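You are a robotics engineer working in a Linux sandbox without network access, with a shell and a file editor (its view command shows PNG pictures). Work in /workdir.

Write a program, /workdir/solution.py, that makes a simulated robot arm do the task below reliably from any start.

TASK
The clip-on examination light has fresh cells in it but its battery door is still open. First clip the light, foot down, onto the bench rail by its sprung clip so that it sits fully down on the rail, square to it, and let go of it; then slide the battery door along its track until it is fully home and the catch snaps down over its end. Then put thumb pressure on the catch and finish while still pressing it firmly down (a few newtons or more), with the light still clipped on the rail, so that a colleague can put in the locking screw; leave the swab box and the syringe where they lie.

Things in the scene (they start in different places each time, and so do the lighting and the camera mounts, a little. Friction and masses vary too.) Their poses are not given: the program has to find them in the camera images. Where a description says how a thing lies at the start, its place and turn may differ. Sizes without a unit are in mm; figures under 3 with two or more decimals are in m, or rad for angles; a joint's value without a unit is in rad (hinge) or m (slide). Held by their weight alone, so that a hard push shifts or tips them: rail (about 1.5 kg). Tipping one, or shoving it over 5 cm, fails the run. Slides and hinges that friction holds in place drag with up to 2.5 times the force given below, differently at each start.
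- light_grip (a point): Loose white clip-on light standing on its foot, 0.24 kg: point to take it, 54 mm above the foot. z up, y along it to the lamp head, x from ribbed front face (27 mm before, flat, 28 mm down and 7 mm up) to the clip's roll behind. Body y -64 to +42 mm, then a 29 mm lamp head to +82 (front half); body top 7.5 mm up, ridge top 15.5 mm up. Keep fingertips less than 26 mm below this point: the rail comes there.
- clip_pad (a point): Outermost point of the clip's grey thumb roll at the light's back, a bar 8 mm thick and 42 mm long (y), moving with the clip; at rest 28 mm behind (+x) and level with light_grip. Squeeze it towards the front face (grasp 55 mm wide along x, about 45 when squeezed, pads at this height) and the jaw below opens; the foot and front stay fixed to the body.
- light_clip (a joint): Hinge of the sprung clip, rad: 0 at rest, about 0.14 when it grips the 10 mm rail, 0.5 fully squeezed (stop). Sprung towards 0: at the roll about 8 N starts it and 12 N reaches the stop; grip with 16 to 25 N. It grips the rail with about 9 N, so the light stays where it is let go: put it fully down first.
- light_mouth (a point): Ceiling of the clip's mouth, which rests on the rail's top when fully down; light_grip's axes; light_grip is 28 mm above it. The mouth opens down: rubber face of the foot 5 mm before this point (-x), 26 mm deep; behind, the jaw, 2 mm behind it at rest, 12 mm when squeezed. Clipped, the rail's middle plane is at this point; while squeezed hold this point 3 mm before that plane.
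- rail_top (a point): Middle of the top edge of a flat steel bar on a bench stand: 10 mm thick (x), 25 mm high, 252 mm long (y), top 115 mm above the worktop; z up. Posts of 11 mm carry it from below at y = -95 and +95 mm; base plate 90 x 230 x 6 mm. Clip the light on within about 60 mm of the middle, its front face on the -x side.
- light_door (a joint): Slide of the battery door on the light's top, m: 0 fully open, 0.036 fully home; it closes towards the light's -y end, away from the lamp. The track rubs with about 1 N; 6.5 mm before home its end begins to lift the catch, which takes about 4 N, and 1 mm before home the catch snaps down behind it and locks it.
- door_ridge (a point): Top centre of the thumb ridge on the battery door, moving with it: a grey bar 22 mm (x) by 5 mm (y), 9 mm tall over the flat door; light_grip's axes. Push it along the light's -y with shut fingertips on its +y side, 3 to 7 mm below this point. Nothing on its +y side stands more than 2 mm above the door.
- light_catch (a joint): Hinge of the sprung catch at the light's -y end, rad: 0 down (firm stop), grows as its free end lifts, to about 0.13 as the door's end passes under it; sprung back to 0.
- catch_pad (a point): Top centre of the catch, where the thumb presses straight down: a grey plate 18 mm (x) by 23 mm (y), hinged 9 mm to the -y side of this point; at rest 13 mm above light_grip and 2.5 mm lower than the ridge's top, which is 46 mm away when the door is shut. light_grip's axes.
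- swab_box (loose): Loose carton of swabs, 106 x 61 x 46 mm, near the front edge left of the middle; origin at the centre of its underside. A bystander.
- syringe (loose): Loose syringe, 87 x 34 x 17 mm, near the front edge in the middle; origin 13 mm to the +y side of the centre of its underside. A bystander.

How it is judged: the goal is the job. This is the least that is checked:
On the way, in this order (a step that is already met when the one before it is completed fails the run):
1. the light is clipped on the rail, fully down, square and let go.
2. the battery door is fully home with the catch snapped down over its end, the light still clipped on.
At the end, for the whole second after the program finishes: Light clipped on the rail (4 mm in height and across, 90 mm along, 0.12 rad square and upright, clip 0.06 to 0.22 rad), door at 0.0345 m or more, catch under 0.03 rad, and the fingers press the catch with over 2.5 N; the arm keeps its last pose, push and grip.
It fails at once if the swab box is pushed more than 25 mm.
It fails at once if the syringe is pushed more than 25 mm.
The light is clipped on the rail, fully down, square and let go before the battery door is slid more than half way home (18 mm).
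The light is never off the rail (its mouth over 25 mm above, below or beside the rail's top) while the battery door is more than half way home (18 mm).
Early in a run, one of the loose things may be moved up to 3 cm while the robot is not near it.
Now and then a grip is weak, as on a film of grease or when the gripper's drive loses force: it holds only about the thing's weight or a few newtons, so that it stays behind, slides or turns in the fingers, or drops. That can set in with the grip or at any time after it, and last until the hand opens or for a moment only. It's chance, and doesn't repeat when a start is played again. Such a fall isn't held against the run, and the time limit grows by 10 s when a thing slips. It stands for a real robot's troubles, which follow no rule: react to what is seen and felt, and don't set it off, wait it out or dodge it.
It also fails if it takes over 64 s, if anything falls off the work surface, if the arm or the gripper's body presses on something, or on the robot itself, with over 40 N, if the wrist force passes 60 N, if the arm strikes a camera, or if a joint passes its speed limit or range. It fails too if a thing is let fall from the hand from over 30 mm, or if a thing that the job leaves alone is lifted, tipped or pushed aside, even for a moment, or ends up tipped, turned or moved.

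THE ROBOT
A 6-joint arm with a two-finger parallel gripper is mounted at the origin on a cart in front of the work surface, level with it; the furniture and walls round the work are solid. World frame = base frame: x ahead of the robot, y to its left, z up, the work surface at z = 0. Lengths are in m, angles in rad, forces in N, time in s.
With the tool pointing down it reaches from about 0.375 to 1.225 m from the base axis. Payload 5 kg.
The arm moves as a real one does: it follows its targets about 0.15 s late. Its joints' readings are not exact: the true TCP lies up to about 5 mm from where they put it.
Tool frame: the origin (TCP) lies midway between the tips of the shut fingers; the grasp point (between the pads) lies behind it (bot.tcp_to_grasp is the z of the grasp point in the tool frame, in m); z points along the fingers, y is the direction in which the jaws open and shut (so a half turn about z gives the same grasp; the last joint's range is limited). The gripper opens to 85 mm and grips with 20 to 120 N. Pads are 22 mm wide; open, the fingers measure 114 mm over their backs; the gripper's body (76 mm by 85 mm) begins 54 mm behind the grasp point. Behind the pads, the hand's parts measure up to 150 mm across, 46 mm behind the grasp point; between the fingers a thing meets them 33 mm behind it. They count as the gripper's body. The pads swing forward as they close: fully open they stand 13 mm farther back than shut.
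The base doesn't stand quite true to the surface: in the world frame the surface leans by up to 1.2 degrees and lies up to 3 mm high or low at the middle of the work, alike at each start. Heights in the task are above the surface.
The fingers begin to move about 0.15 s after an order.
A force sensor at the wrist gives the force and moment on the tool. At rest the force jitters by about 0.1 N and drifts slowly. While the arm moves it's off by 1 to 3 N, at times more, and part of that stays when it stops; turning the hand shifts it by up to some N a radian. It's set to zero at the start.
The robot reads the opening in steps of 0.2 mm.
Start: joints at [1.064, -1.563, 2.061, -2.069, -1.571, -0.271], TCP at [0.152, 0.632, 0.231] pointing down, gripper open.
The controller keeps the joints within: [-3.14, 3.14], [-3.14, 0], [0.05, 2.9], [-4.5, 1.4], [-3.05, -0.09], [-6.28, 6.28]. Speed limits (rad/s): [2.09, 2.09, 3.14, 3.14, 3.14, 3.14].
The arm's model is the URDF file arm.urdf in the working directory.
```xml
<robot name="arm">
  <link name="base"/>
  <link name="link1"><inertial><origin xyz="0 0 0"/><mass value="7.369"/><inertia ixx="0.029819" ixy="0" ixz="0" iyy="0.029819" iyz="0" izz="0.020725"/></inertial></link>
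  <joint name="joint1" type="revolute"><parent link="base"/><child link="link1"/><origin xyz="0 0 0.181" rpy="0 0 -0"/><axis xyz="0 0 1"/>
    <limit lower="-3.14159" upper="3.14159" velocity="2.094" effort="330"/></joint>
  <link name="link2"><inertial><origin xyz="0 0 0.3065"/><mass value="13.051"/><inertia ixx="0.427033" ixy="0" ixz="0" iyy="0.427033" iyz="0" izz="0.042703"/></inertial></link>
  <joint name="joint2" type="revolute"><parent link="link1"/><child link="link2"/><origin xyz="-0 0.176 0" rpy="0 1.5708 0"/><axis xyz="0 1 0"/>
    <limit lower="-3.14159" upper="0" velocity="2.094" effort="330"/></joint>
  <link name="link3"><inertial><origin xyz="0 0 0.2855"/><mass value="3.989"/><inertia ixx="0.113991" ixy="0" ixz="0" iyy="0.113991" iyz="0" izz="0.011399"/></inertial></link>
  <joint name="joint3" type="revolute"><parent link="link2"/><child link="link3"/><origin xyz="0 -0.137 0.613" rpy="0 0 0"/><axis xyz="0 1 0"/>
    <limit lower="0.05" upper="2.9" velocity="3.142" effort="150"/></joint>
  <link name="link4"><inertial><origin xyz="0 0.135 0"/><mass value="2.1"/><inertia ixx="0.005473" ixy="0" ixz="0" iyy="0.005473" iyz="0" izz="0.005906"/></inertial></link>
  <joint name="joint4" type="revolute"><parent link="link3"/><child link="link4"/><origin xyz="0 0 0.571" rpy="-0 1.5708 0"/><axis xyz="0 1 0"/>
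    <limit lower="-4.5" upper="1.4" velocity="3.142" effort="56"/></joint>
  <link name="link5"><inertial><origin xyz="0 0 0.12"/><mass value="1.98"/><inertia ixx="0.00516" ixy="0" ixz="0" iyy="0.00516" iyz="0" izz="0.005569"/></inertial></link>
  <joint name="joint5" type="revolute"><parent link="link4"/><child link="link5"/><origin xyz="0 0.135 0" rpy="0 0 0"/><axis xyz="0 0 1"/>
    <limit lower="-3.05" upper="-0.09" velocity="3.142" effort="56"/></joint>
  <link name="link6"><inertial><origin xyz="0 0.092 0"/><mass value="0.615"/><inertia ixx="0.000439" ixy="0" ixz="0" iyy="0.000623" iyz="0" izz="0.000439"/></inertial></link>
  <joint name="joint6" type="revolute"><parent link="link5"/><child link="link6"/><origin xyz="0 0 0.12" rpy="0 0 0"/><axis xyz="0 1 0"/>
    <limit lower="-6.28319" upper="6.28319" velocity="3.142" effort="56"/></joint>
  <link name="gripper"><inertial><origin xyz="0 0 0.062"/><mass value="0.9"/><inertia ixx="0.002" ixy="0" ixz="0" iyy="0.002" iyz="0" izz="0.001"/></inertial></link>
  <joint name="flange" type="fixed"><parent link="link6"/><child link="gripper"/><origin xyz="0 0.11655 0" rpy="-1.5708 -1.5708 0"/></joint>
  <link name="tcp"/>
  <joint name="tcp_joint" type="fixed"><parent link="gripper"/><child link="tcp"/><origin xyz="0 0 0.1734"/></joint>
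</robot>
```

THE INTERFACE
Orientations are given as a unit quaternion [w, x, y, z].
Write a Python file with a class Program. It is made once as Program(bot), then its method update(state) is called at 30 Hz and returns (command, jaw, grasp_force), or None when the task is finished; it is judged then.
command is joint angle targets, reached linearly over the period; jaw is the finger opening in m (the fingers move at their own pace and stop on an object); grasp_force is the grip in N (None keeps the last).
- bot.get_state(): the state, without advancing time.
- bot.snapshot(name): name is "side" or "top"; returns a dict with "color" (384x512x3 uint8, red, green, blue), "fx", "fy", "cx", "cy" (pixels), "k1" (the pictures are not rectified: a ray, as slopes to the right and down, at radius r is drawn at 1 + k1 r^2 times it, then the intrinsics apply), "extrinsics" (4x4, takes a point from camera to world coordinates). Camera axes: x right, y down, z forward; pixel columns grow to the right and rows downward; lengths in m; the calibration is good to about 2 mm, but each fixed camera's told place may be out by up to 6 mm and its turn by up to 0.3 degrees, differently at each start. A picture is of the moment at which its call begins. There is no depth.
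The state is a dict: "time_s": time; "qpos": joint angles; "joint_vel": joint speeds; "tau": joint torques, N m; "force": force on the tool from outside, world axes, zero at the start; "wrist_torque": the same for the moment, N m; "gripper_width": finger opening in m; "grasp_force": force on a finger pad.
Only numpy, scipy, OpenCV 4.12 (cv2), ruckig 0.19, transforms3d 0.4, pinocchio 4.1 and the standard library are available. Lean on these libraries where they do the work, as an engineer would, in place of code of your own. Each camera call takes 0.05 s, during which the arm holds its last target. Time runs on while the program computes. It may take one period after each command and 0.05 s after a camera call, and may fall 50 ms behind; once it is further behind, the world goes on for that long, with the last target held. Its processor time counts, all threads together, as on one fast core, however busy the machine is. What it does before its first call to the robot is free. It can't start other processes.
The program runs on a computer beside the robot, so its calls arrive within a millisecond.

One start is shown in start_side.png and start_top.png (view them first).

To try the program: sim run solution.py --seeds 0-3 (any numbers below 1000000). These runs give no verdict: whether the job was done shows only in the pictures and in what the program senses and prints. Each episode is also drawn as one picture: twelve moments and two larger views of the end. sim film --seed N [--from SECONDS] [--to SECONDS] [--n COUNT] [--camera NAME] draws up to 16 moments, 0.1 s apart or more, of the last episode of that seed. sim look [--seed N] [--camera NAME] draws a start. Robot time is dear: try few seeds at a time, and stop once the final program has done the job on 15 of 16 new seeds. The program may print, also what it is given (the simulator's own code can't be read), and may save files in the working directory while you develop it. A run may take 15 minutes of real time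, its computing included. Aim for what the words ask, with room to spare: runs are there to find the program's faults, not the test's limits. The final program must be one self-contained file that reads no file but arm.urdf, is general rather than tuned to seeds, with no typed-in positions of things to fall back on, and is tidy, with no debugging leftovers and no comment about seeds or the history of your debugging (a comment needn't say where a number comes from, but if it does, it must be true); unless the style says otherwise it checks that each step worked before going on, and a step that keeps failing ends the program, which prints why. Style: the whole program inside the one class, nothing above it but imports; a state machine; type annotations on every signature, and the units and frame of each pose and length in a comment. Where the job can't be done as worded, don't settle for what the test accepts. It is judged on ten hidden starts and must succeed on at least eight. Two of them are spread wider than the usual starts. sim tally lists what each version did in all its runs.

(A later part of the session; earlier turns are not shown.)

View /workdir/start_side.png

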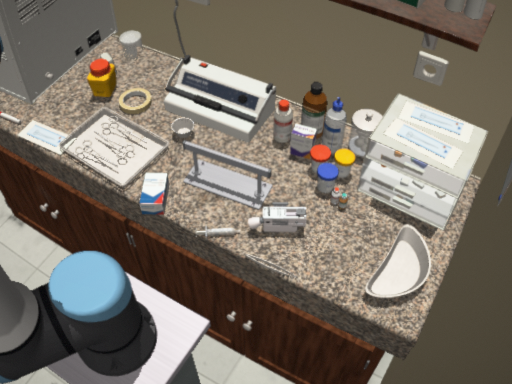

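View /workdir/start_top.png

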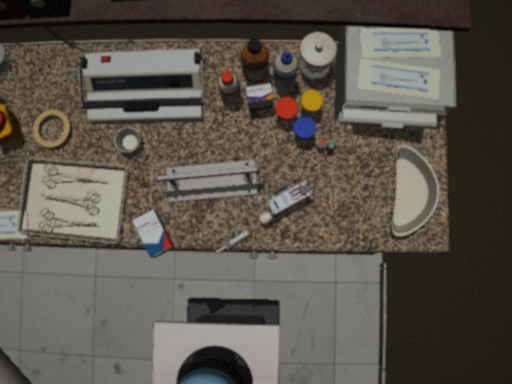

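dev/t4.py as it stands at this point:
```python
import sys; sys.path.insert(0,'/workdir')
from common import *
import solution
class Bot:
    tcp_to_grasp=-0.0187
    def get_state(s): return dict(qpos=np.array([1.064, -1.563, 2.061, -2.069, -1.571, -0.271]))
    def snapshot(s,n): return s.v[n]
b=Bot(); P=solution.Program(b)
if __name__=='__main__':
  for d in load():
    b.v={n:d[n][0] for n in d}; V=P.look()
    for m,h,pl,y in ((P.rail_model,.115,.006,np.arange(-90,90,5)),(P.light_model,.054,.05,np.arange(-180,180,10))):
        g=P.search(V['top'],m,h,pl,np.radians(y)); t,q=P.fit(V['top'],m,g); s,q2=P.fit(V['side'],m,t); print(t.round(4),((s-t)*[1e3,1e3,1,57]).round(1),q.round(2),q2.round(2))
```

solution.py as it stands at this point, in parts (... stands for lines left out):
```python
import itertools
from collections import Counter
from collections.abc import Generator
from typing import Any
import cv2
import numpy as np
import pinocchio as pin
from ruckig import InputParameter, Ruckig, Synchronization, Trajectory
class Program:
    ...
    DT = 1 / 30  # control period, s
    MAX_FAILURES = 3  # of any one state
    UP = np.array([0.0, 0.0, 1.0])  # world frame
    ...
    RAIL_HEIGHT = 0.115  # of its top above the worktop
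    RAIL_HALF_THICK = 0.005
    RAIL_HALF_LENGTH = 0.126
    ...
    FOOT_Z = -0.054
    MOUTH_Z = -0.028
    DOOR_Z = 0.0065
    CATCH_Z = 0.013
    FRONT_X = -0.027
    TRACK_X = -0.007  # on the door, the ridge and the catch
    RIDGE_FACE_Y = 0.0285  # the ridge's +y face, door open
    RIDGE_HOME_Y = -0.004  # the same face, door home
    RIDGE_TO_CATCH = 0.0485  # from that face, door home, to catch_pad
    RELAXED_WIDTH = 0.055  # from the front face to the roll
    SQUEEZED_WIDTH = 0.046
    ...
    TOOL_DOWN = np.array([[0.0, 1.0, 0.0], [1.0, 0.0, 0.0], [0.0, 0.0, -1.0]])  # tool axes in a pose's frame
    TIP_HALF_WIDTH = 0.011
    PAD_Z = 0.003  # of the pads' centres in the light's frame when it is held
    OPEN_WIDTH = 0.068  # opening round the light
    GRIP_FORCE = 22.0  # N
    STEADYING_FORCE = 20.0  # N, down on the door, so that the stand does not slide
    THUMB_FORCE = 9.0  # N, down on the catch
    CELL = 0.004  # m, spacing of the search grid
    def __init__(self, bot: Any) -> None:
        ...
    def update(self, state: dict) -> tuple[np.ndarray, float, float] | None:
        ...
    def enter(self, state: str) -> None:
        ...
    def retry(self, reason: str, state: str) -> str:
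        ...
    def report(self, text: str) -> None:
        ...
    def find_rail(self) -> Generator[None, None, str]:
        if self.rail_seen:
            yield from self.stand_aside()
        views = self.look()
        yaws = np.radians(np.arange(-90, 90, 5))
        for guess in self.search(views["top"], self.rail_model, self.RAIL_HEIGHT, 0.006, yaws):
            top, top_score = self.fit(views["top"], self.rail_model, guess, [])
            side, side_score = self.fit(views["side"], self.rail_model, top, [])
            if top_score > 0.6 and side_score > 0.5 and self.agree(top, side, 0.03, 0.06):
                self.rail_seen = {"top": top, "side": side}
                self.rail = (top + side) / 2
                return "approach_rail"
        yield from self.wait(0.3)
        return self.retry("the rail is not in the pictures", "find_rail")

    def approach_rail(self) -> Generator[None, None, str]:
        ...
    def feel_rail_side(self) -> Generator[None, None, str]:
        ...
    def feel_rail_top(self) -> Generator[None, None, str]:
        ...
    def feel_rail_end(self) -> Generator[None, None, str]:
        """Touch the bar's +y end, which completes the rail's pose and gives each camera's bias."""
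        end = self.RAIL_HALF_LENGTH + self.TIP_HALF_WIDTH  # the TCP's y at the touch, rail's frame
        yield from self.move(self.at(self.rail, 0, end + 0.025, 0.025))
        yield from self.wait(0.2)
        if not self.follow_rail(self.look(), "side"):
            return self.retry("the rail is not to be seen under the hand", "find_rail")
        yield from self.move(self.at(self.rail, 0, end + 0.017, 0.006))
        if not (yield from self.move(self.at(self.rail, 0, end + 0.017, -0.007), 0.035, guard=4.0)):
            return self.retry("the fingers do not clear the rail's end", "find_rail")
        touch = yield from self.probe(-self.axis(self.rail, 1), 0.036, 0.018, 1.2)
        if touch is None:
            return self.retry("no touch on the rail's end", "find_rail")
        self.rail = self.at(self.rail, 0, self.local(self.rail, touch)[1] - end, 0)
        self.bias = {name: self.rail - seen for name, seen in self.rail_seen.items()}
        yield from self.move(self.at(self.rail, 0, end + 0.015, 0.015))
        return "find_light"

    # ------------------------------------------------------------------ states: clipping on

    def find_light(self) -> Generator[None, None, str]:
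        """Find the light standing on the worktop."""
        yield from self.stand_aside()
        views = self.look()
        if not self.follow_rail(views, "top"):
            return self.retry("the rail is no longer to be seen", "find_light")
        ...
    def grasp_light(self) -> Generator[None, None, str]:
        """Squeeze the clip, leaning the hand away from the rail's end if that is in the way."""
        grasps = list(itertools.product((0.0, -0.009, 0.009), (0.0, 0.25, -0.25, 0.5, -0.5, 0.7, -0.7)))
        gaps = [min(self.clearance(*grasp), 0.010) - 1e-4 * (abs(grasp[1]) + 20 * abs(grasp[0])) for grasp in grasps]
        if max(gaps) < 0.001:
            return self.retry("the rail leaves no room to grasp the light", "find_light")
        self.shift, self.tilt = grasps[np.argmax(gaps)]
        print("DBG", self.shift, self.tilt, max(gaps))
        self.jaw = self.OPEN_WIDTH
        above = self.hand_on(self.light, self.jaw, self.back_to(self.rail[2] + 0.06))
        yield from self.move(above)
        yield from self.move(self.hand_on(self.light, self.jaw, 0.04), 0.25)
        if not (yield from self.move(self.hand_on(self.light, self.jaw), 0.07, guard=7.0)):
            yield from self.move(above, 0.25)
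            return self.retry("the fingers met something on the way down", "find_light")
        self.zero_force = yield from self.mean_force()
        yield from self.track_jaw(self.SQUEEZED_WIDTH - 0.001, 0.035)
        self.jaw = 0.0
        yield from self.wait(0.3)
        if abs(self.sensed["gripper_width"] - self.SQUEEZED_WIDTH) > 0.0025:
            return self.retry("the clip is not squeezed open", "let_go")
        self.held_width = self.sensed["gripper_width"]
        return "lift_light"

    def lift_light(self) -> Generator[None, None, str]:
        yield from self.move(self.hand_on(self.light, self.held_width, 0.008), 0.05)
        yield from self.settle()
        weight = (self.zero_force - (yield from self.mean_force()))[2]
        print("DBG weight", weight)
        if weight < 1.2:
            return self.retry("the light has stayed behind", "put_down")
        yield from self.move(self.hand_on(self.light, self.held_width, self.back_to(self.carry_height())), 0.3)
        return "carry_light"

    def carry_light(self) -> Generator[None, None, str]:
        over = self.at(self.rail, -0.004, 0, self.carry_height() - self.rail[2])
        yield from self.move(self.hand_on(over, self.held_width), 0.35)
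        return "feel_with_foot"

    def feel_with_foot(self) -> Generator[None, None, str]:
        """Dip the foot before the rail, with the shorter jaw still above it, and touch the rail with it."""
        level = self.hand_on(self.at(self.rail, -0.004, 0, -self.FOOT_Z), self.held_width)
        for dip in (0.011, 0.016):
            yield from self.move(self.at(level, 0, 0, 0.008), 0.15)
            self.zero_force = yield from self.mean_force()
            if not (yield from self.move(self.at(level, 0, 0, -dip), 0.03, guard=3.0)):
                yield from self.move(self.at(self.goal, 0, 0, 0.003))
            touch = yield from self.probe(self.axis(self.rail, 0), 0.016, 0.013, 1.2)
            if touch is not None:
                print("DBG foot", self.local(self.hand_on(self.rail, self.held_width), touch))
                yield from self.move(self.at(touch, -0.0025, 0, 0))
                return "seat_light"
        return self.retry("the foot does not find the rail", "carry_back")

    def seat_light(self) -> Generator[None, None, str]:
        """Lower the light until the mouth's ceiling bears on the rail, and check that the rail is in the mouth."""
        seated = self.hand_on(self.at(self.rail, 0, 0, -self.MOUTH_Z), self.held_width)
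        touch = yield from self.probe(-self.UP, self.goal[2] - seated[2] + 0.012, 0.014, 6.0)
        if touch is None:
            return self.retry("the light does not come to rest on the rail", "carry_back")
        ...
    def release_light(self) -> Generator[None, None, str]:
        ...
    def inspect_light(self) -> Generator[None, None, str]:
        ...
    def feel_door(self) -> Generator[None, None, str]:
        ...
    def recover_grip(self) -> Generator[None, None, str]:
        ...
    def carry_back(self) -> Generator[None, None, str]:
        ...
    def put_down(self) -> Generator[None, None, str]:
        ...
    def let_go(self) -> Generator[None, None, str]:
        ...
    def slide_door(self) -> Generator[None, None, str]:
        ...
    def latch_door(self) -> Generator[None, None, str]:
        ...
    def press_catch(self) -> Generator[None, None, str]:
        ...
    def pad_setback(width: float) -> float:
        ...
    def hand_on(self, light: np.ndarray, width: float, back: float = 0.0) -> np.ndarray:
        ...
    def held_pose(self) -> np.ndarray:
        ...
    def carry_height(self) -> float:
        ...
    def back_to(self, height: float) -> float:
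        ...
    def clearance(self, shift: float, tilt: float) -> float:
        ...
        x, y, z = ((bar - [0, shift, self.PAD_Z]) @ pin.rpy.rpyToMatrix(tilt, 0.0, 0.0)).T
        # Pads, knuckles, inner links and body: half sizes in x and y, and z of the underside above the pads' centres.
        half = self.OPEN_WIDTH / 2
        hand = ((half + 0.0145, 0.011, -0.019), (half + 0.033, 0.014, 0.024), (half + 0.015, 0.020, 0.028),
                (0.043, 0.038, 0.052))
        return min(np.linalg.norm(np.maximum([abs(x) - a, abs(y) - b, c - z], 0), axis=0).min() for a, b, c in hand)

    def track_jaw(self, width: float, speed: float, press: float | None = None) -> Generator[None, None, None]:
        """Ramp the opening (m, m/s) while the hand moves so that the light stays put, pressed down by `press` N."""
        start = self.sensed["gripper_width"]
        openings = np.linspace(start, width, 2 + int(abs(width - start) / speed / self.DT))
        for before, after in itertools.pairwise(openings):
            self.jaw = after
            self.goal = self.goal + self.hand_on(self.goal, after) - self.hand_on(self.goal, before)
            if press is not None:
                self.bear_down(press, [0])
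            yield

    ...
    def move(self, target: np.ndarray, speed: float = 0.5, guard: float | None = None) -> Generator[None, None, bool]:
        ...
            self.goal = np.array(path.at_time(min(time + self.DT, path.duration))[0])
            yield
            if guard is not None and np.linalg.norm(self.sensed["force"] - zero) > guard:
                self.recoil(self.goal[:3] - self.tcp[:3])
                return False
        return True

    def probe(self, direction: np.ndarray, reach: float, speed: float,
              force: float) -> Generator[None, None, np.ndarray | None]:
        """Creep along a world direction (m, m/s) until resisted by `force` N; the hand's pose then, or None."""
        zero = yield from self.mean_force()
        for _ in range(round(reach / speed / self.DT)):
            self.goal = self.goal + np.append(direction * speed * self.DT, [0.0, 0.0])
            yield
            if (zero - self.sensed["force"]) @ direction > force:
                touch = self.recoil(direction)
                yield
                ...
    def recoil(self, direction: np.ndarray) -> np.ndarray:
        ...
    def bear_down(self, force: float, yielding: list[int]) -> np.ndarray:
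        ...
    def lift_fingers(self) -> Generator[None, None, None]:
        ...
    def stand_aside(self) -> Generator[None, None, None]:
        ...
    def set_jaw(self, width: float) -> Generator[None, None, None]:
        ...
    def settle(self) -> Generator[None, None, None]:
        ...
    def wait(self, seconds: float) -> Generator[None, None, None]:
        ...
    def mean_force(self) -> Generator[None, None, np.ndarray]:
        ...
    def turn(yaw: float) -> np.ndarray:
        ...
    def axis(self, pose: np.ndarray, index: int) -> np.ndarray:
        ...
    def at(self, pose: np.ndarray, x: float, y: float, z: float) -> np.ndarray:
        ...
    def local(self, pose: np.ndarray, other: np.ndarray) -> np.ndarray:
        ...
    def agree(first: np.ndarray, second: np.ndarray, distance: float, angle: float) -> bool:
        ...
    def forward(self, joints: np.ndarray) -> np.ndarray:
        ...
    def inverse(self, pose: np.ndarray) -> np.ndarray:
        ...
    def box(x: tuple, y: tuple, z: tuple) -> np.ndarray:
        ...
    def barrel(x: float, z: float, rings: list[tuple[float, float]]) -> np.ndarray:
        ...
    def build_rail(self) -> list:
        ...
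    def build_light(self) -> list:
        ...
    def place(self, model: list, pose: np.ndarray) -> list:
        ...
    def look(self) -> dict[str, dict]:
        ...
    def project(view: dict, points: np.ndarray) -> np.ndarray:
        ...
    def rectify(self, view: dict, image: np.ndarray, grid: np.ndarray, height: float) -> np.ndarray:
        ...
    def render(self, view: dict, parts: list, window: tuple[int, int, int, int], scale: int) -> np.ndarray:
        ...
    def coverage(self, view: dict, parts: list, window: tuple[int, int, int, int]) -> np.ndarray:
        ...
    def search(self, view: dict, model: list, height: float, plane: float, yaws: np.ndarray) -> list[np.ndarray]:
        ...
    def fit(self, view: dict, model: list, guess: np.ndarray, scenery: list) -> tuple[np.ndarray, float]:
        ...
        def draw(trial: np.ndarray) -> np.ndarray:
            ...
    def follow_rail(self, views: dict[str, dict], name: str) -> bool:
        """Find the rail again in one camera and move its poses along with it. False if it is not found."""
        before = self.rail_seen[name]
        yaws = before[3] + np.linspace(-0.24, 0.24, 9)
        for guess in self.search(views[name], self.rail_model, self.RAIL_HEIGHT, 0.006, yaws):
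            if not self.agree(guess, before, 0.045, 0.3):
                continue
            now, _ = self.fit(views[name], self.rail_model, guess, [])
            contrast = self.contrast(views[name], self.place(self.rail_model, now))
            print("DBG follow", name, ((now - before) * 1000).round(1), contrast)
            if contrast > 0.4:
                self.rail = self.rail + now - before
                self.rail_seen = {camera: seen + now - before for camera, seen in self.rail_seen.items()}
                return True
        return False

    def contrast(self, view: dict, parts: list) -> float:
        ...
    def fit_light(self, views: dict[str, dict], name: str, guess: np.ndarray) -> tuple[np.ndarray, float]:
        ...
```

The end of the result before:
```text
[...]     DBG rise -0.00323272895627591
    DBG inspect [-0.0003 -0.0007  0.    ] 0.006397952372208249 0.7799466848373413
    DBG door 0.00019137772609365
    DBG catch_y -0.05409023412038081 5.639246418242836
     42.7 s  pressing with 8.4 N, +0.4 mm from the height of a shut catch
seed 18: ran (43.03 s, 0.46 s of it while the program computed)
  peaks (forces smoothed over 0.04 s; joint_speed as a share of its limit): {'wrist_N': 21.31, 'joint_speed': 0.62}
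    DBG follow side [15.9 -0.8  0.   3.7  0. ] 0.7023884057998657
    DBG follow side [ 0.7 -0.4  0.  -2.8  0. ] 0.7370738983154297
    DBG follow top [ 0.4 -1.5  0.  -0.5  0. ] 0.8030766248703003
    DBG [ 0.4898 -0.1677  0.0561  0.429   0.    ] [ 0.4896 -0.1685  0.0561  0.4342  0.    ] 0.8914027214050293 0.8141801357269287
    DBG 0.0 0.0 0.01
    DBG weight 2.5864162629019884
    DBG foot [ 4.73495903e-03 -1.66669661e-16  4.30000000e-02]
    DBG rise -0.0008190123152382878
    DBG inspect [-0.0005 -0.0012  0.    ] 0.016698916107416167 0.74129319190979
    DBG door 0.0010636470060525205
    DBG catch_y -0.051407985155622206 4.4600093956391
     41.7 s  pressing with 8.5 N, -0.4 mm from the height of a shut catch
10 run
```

```bash
cd /workdir; python3 dev/plot.py logs/seed14.pkl 17 28 pics/p0.png; cat > dev/v5.py <<'E'
from t4 import *
rows=[]
for sd in sys.argv[1:]:
    looks,info=pickle.load(open(f'/workdir/logs/seed{sd}.looks','rb')); row=[]
    for st,tm,tcp,V in looks[1:3]:
        b.v=V; V=P.look(); c=V['side']; u,v=proj(c,info['rail'][:3]-[0,0,.06]).astype(int)
        for im in (c['color'],np.dstack([np.clip(c['features'][...,0]/4,0,1)*255]*3)):
            row.append(cv2.resize(im[v-60:v+60,u-75:u+75].astype(np.float32),None,fx=3,fy=3))
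    rows.append(np.hstack(row))
save('a.png',np.vstack(rows))
E
python3 dev/v5.py 13 14 10
```

View /workdir/pics/p0.png

View /workdir/pics/a.png

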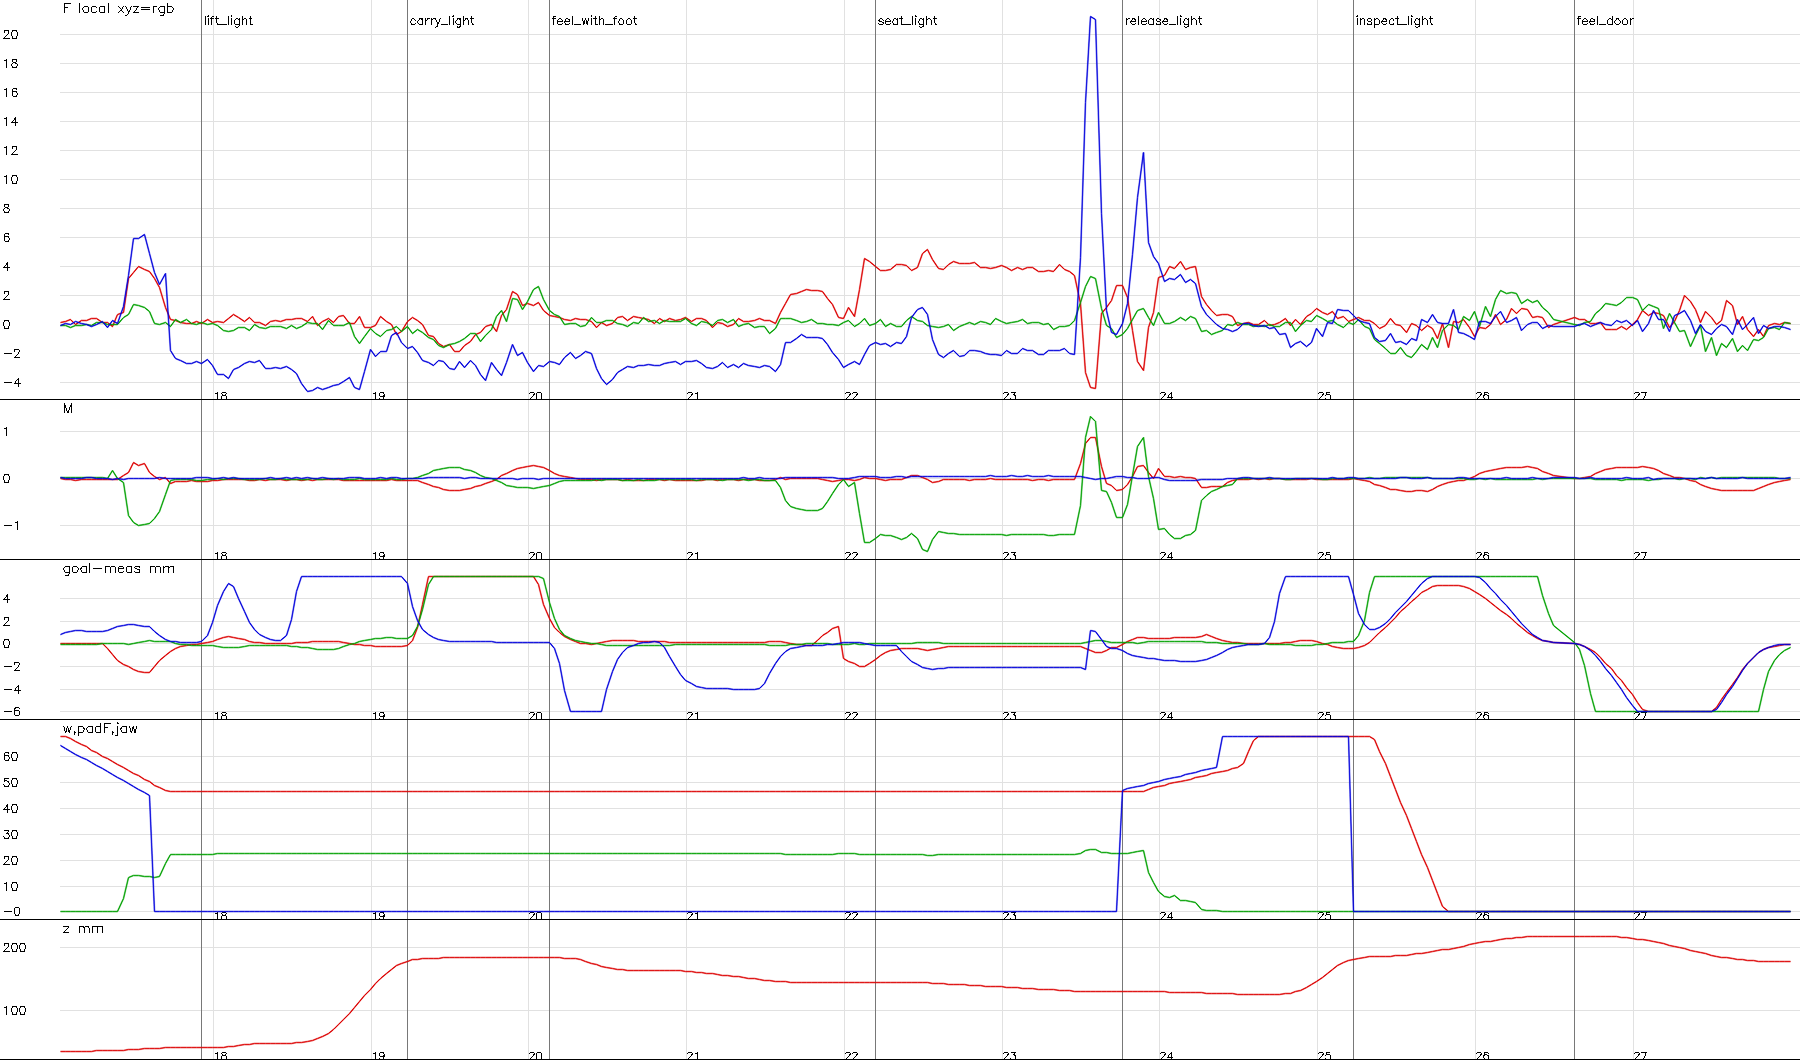

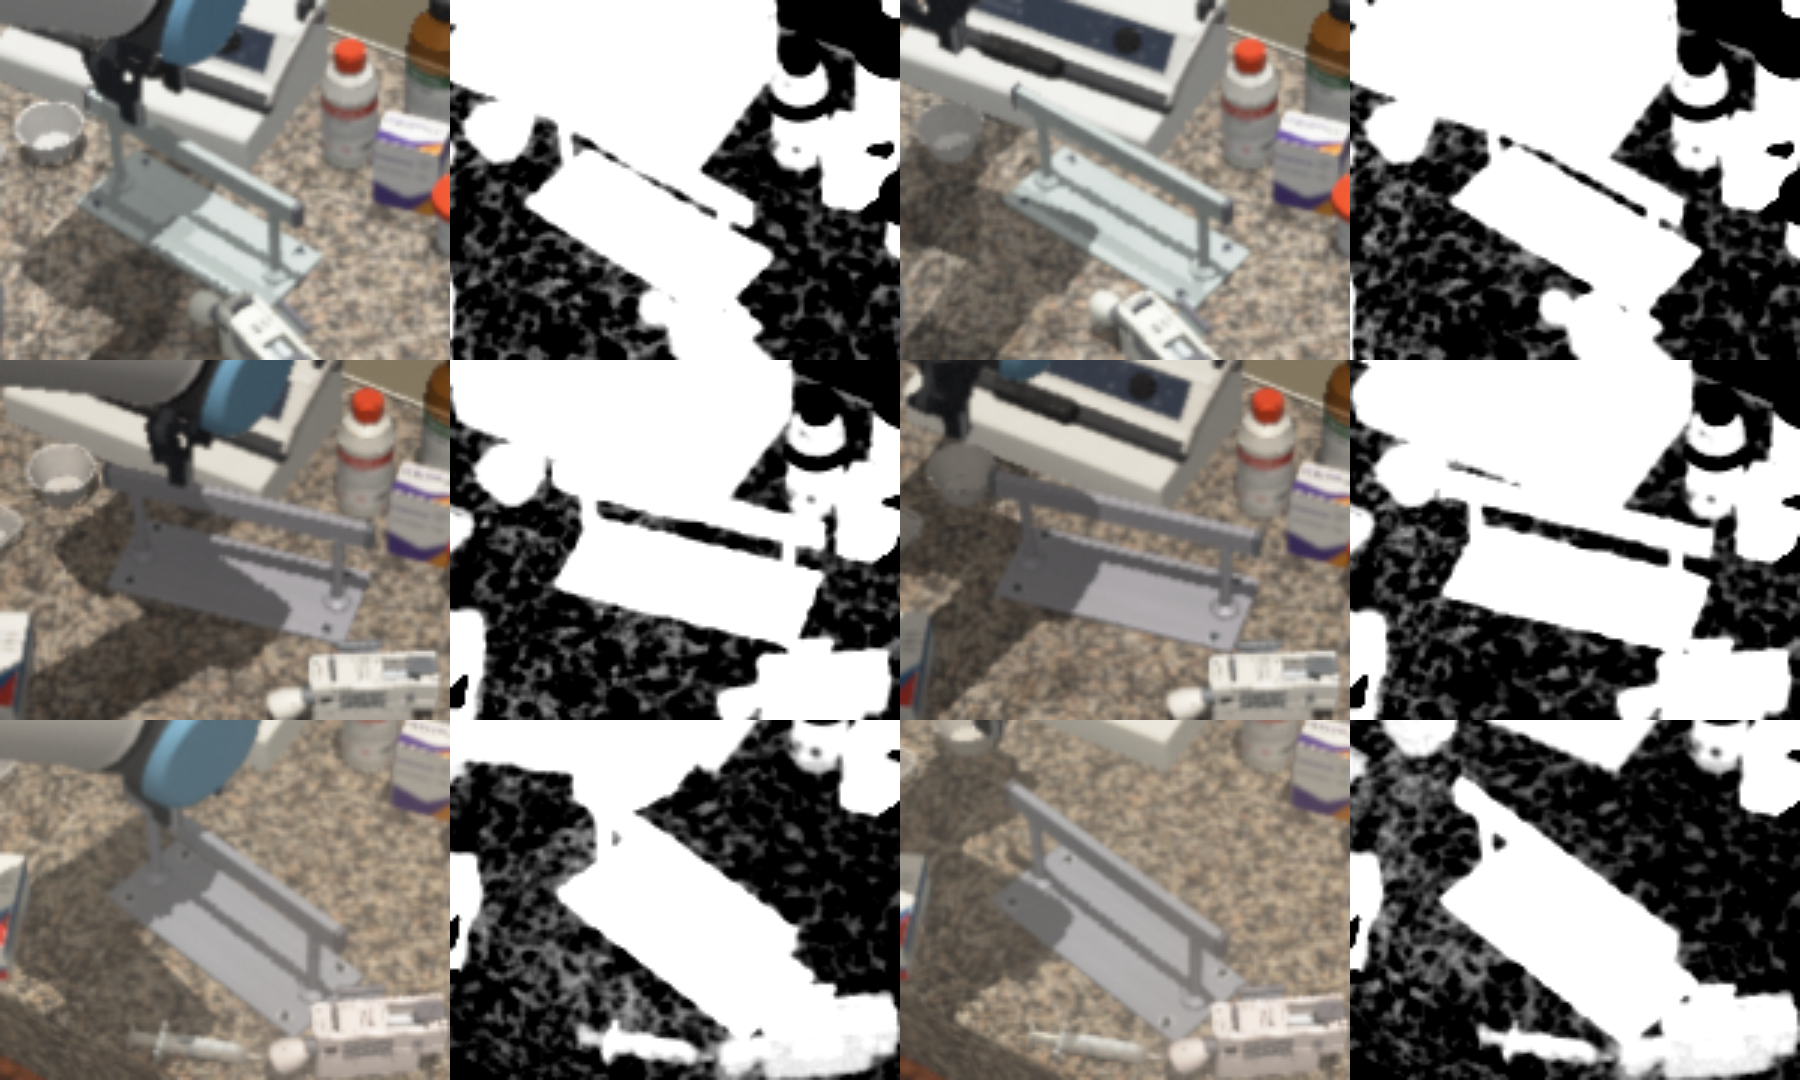

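```bash
cd /workdir; python3 - <<'E'
s=open('solution.py').read()
def rep(a,b):
    global s
    assert s.count(a)==1,(s.count(a),a); s=s.replace(a,b)
rep('''        level = self.hand_on(self.at(self.rail, -0.004, 0, -self.FOOT_Z), self.held_width)
        for dip in (0.011, 0.016):
            yield from self.move(self.at(level, 0, 0, 0.008), 0.15)
            self.zero_force = yield from self.mean_force()
            if not (yield from self.move(self.at(level, 0, 0, -dip), 0.03, guard=3.0)):
                yield from self.move(self.at(self.goal, 0, 0, 0.003))
            touch = yield from self.probe(self.axis(self.rail, 0), 0.016, 0.013, 1.2)
''','''        level = self.hand_on(self.at(self.rail, 0, 0, -self.FOOT_Z), self.held_width)
        for gap, dip in ((0.002, 0.011), (0.007, 0.016)):
            yield from self.move(self.at(level, -gap, 0, 0.010), 0.15)
            self.zero_force = yield from self.mean_force()
            if not (yield from self.move(self.at(level, -gap, 0, -dip), 0.03, guard=3.0)):
                yield from self.move(self.at(self.goal, 0, 0, 0.003))
            touch = yield from self.probe(self.axis(self.rail, 0), gap + 0.012, 0.012, 1.2, self.zero_force)
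''')
rep("over = self.at(self.rail, -0.004","over = self.at(self.rail, -0.002")
rep('''speed: float,
              force: float) -> Generator[None, None, np.ndarray | None]:
        """Creep along a world direction (m, m/s) until resisted by `force` N; the hand's pose then, or None."""
        zero = yield from self.mean_force()
''','''speed: float, force: float,
              zero: np.ndarray | None = None) -> Generator[None, None, np.ndarray | None]:
        """Creep along a world direction (m, m/s) until resisted by `force` N; the hand's pose then, or None.

        `zero` is the force out of contact (N, world frame); by default it is measured first.
        """
        if zero is None:
            zero = yield from self.mean_force()
''')
rep("if contrast > 0.4:","if contrast > 0.3:")
rep('''            top, top_score = self.fit(views["top"], self.rail_model, guess, [])
            side, side_score = self.fit(views["side"], self.rail_model, top, [])
            if top_score > 0.6 and side_score > 0.5 and self.agree(top, side, 0.03, 0.06):
''','''            top, _ = self.fit(views["top"], self.rail_model, guess, [])
            side, _ = self.fit(views["side"], self.rail_model, top, [])
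            contrast = self.contrast(views["top"], self.place(self.rail_model, top))
            if contrast > 0.55 and self.agree(top, side, 0.03, 0.05):
''')
open('solution.py','w').write(s)
E
cat > dev/t7.py <<'E'
from t4 import *
for sd in range(19):
    looks,info=pickle.load(open(f'/workdir/logs/seed{sd}.looks','rb'))
    t,A=pickle.load(open(f'/workdir/logs/seed{sd}.pkl','rb')); m=np.isin(t,['lift_light','carry_light','feel_with_foot','seat_light'])
    b.v=looks[0][3]; V=P.look(); o=[]
    for g in P.search(V['top'],P.rail_model,.115,.006,np.radians(np.arange(-90,90,5))):
        p,q=P.fit(V['top'],P.rail_model,g,[]); s,_=P.fit(V['side'],P.rail_model,p,[]); o.append((round(P.contrast(V['top'],P.place(P.rail_model,p)),2),P.agree(p,s,.03,.05)))
    P.bias=info['bias']; P.rail_seen=info['rail_seen']
    b.v=[l for l in looks if l[0]=='find_light'][0][3]; V=P.look(); o2=[]
    for g in P.search(V['top'],P.light_model,.054,.05,np.radians(np.arange(-180,180,10))):
        p,q=P.fit_light(V,'top',g+P.bias['top']); s,q2=P.fit_light(V,'side',p); o2.append((round(q,2),round(q2,2),int(P.agree(p,s,.008,.08))))
    print(sd,'w',np.ptp(A[m,15]).round(4),'F',A[m,16].min().round(),o[:2],o2)
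E
python3 dev/t7.py; sim tally
```

```text
0 w 0.0 F 23.0 [(0.72, True), (0.55, True)] [(0.87, 0.83, 1), (0.73, 0.7, 1), (0.62, 0.55, 1), (0.36, 0.28, 1)]
1 w 0.0 F 22.0 [(0.82, True), (0.73, True)] [(0.86, 0.81, 1), (0.7, 0.66, 1), (0.57, 0.53, 1), (0.35, 0.49, 0)]
2 w 0.0 F 22.0 [(0.83, True), (0.78, True)] [(0.88, 0.82, 1), (0.65, 0.63, 0), (0.41, 0.49, 0), (0.61, 0.56, 1)]
3 w 0.0 F 22.0 [(0.82, True), (0.68, True)] [(0.9, 0.78, 1), (0.77, 0.65, 1), (0.59, 0.56, 1), (0.32, 0.25, 1)]
4 w 0.0 F 22.0 [(0.82, True), (0.78, True)] [(0.86, 0.85, 1), (0.62, 0.7, 0), (0.58, 0.55, 1), (0.31, 0.28, 1)]
5 w 0.0 F 22.0 [(0.79, True), (0.52, True)] [(0.86, 0.85, 1), (0.58, 0.51, 1), (0.39, 0.53, 0), (0.3, 0.24, 1)]
6 w 0.0 F 22.0 [(0.79, True), (0.77, True)] [(0.87, 0.83, 1), (0.76, 0.66, 1), (0.6, 0.54, 1), (0.54, 0.27, 1)]
7 w 0.0 F 22.0 [(0.84, True), (0.78, True)] [(0.84, 0.82, 1), (0.57, 0.6, 1), (0.59, 0.52, 1), (0.42, 0.51, 0)]
8 w 0.0002 F 22.0 [(0.7, True), (0.52, True)] [(0.89, 0.83, 1), (0.75, 0.74, 1), (0.59, 0.54, 1), (0.31, 0.28, 1)]
9 w 0.0 F 22.0 [(0.82, True), (0.76, True)] [(0.86, 0.83, 1), (0.8, 0.73, 1), (0.59, 0.53, 1), (0.4, 0.56, 0)]
10 w 0.0 F 22.0 [(0.77, True), (0.73, True)] [(0.89, 0.83, 1), (0.6, 0.54, 1), (0.74, 0.66, 1), (0.36, 0.32, 1)]
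11 w 0.0 F 22.0 [(0.77, True), (0.73, True)] [(0.86, 0.8, 1), (0.63, 0.61, 1), (0.6, 0.55, 1), (0.43, 0.54, 0)]
12 w 0.0 F 22.0 [(0.81, True), (0.74, True)] [(0.88, 0.82, 1), (0.74, 0.66, 1), (0.53, 0.51, 1), (0.57, 0.51, 1)]
13 w 0.0 F 22.0 [(0.73, True), (0.51, True)] [(0.9, 0.81, 1), (0.78, 0.66, 1), (0.61, 0.54, 1), (0.32, 0.26, 1)]
14 w 0.0 F 22.0 [(0.84, True), (0.75, True)] [(0.87, 0.83, 1), (0.4, 0.47, 0), (0.6, 0.52, 1), (0.72, 0.57, 1)]
15 w 0.0 F 22.0 [(0.83, True), (0.75, True)] [(0.83, 0.84, 1), (0.37, 0.54, 0), (0.76, 0.71, 1), (0.57, 0.5, 1)]
16 w 0.0002 F 22.0 [(0.8, True), (0.76, True)] [(0.85, 0.83, 1), (0.74, 0.71, 1), (0.58, 0.53, 1), (0.39, 0.51, 0)]
17 w 0.0002 F 22.0 [(0.8, True), (0.7, True)] [(0.88, 0.78, 1), (0.8, 0.65, 1), (0.6, 0.55, 1), (0.32, 0.3, 1)]
18 w 0.0 F 22.0 [(0.83, True), (0.77, True)] [(0.89, 0.81, 1), (0.73, 0.68, 1), (0.44, 0.5, 0), (0.61, 0.57, 1)]
version 1, dev/snap.py: 10 runs, on seeds 0-9; peak wrist force 0 N, highest fall 0 mm, largest shift of a thing to be left alone 0 mm
version 2, dev/exp1.py: 1 runs, on seeds 0; peak wrist force 29 N, highest fall 0 mm, largest shift of a thing to be left alone 0 mm
version 3, dev/run.py: 1 runs, on seeds 0; peak wrist force 102 N, highest fall 0 mm, largest shift of a thing to be left alone 0 mm
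version 4, dev/run.py: 1 runs, on seeds 0; peak wrist force 18 N, highest fall 0 mm, largest shift of a thing to be left alone 0 mm
version 5, dev/run.py: 1 runs, on seeds 0; peak wrist force 62 N, highest fall 0 mm, largest shift of a thing to be left alone 0 mm
version 6, dev/run.py: 2 runs, on seeds 0-1; peak wrist force 34 N, highest fall 0 mm, largest shift of a thing to be left alone 0 mm
version 7, dev/run.py: 4 runs, on seeds 0-3; peak wrist force 50 N, highest fall 0 mm, largest shift of a thing to be left alone 0 mm
version 8, dev/run.py: 4 runs, on seeds 0-3; peak wrist force 23 N, highest fall 0 mm, largest shift of a thing to be left alone 0 mm
version 9, dev/run.py: 8 runs, on seeds 0,3-9; peak wrist force 37 N, highest fall 0 mm, largest shift of a thing to be left alone 0 mm
version 10, dev/run.py: 10 runs, on seeds 7,10-18; peak wrist force 25 N, highest fall 0 mm, largest shift of a thing to be left alone 0 mm
The program as it stands hasn't run.
```

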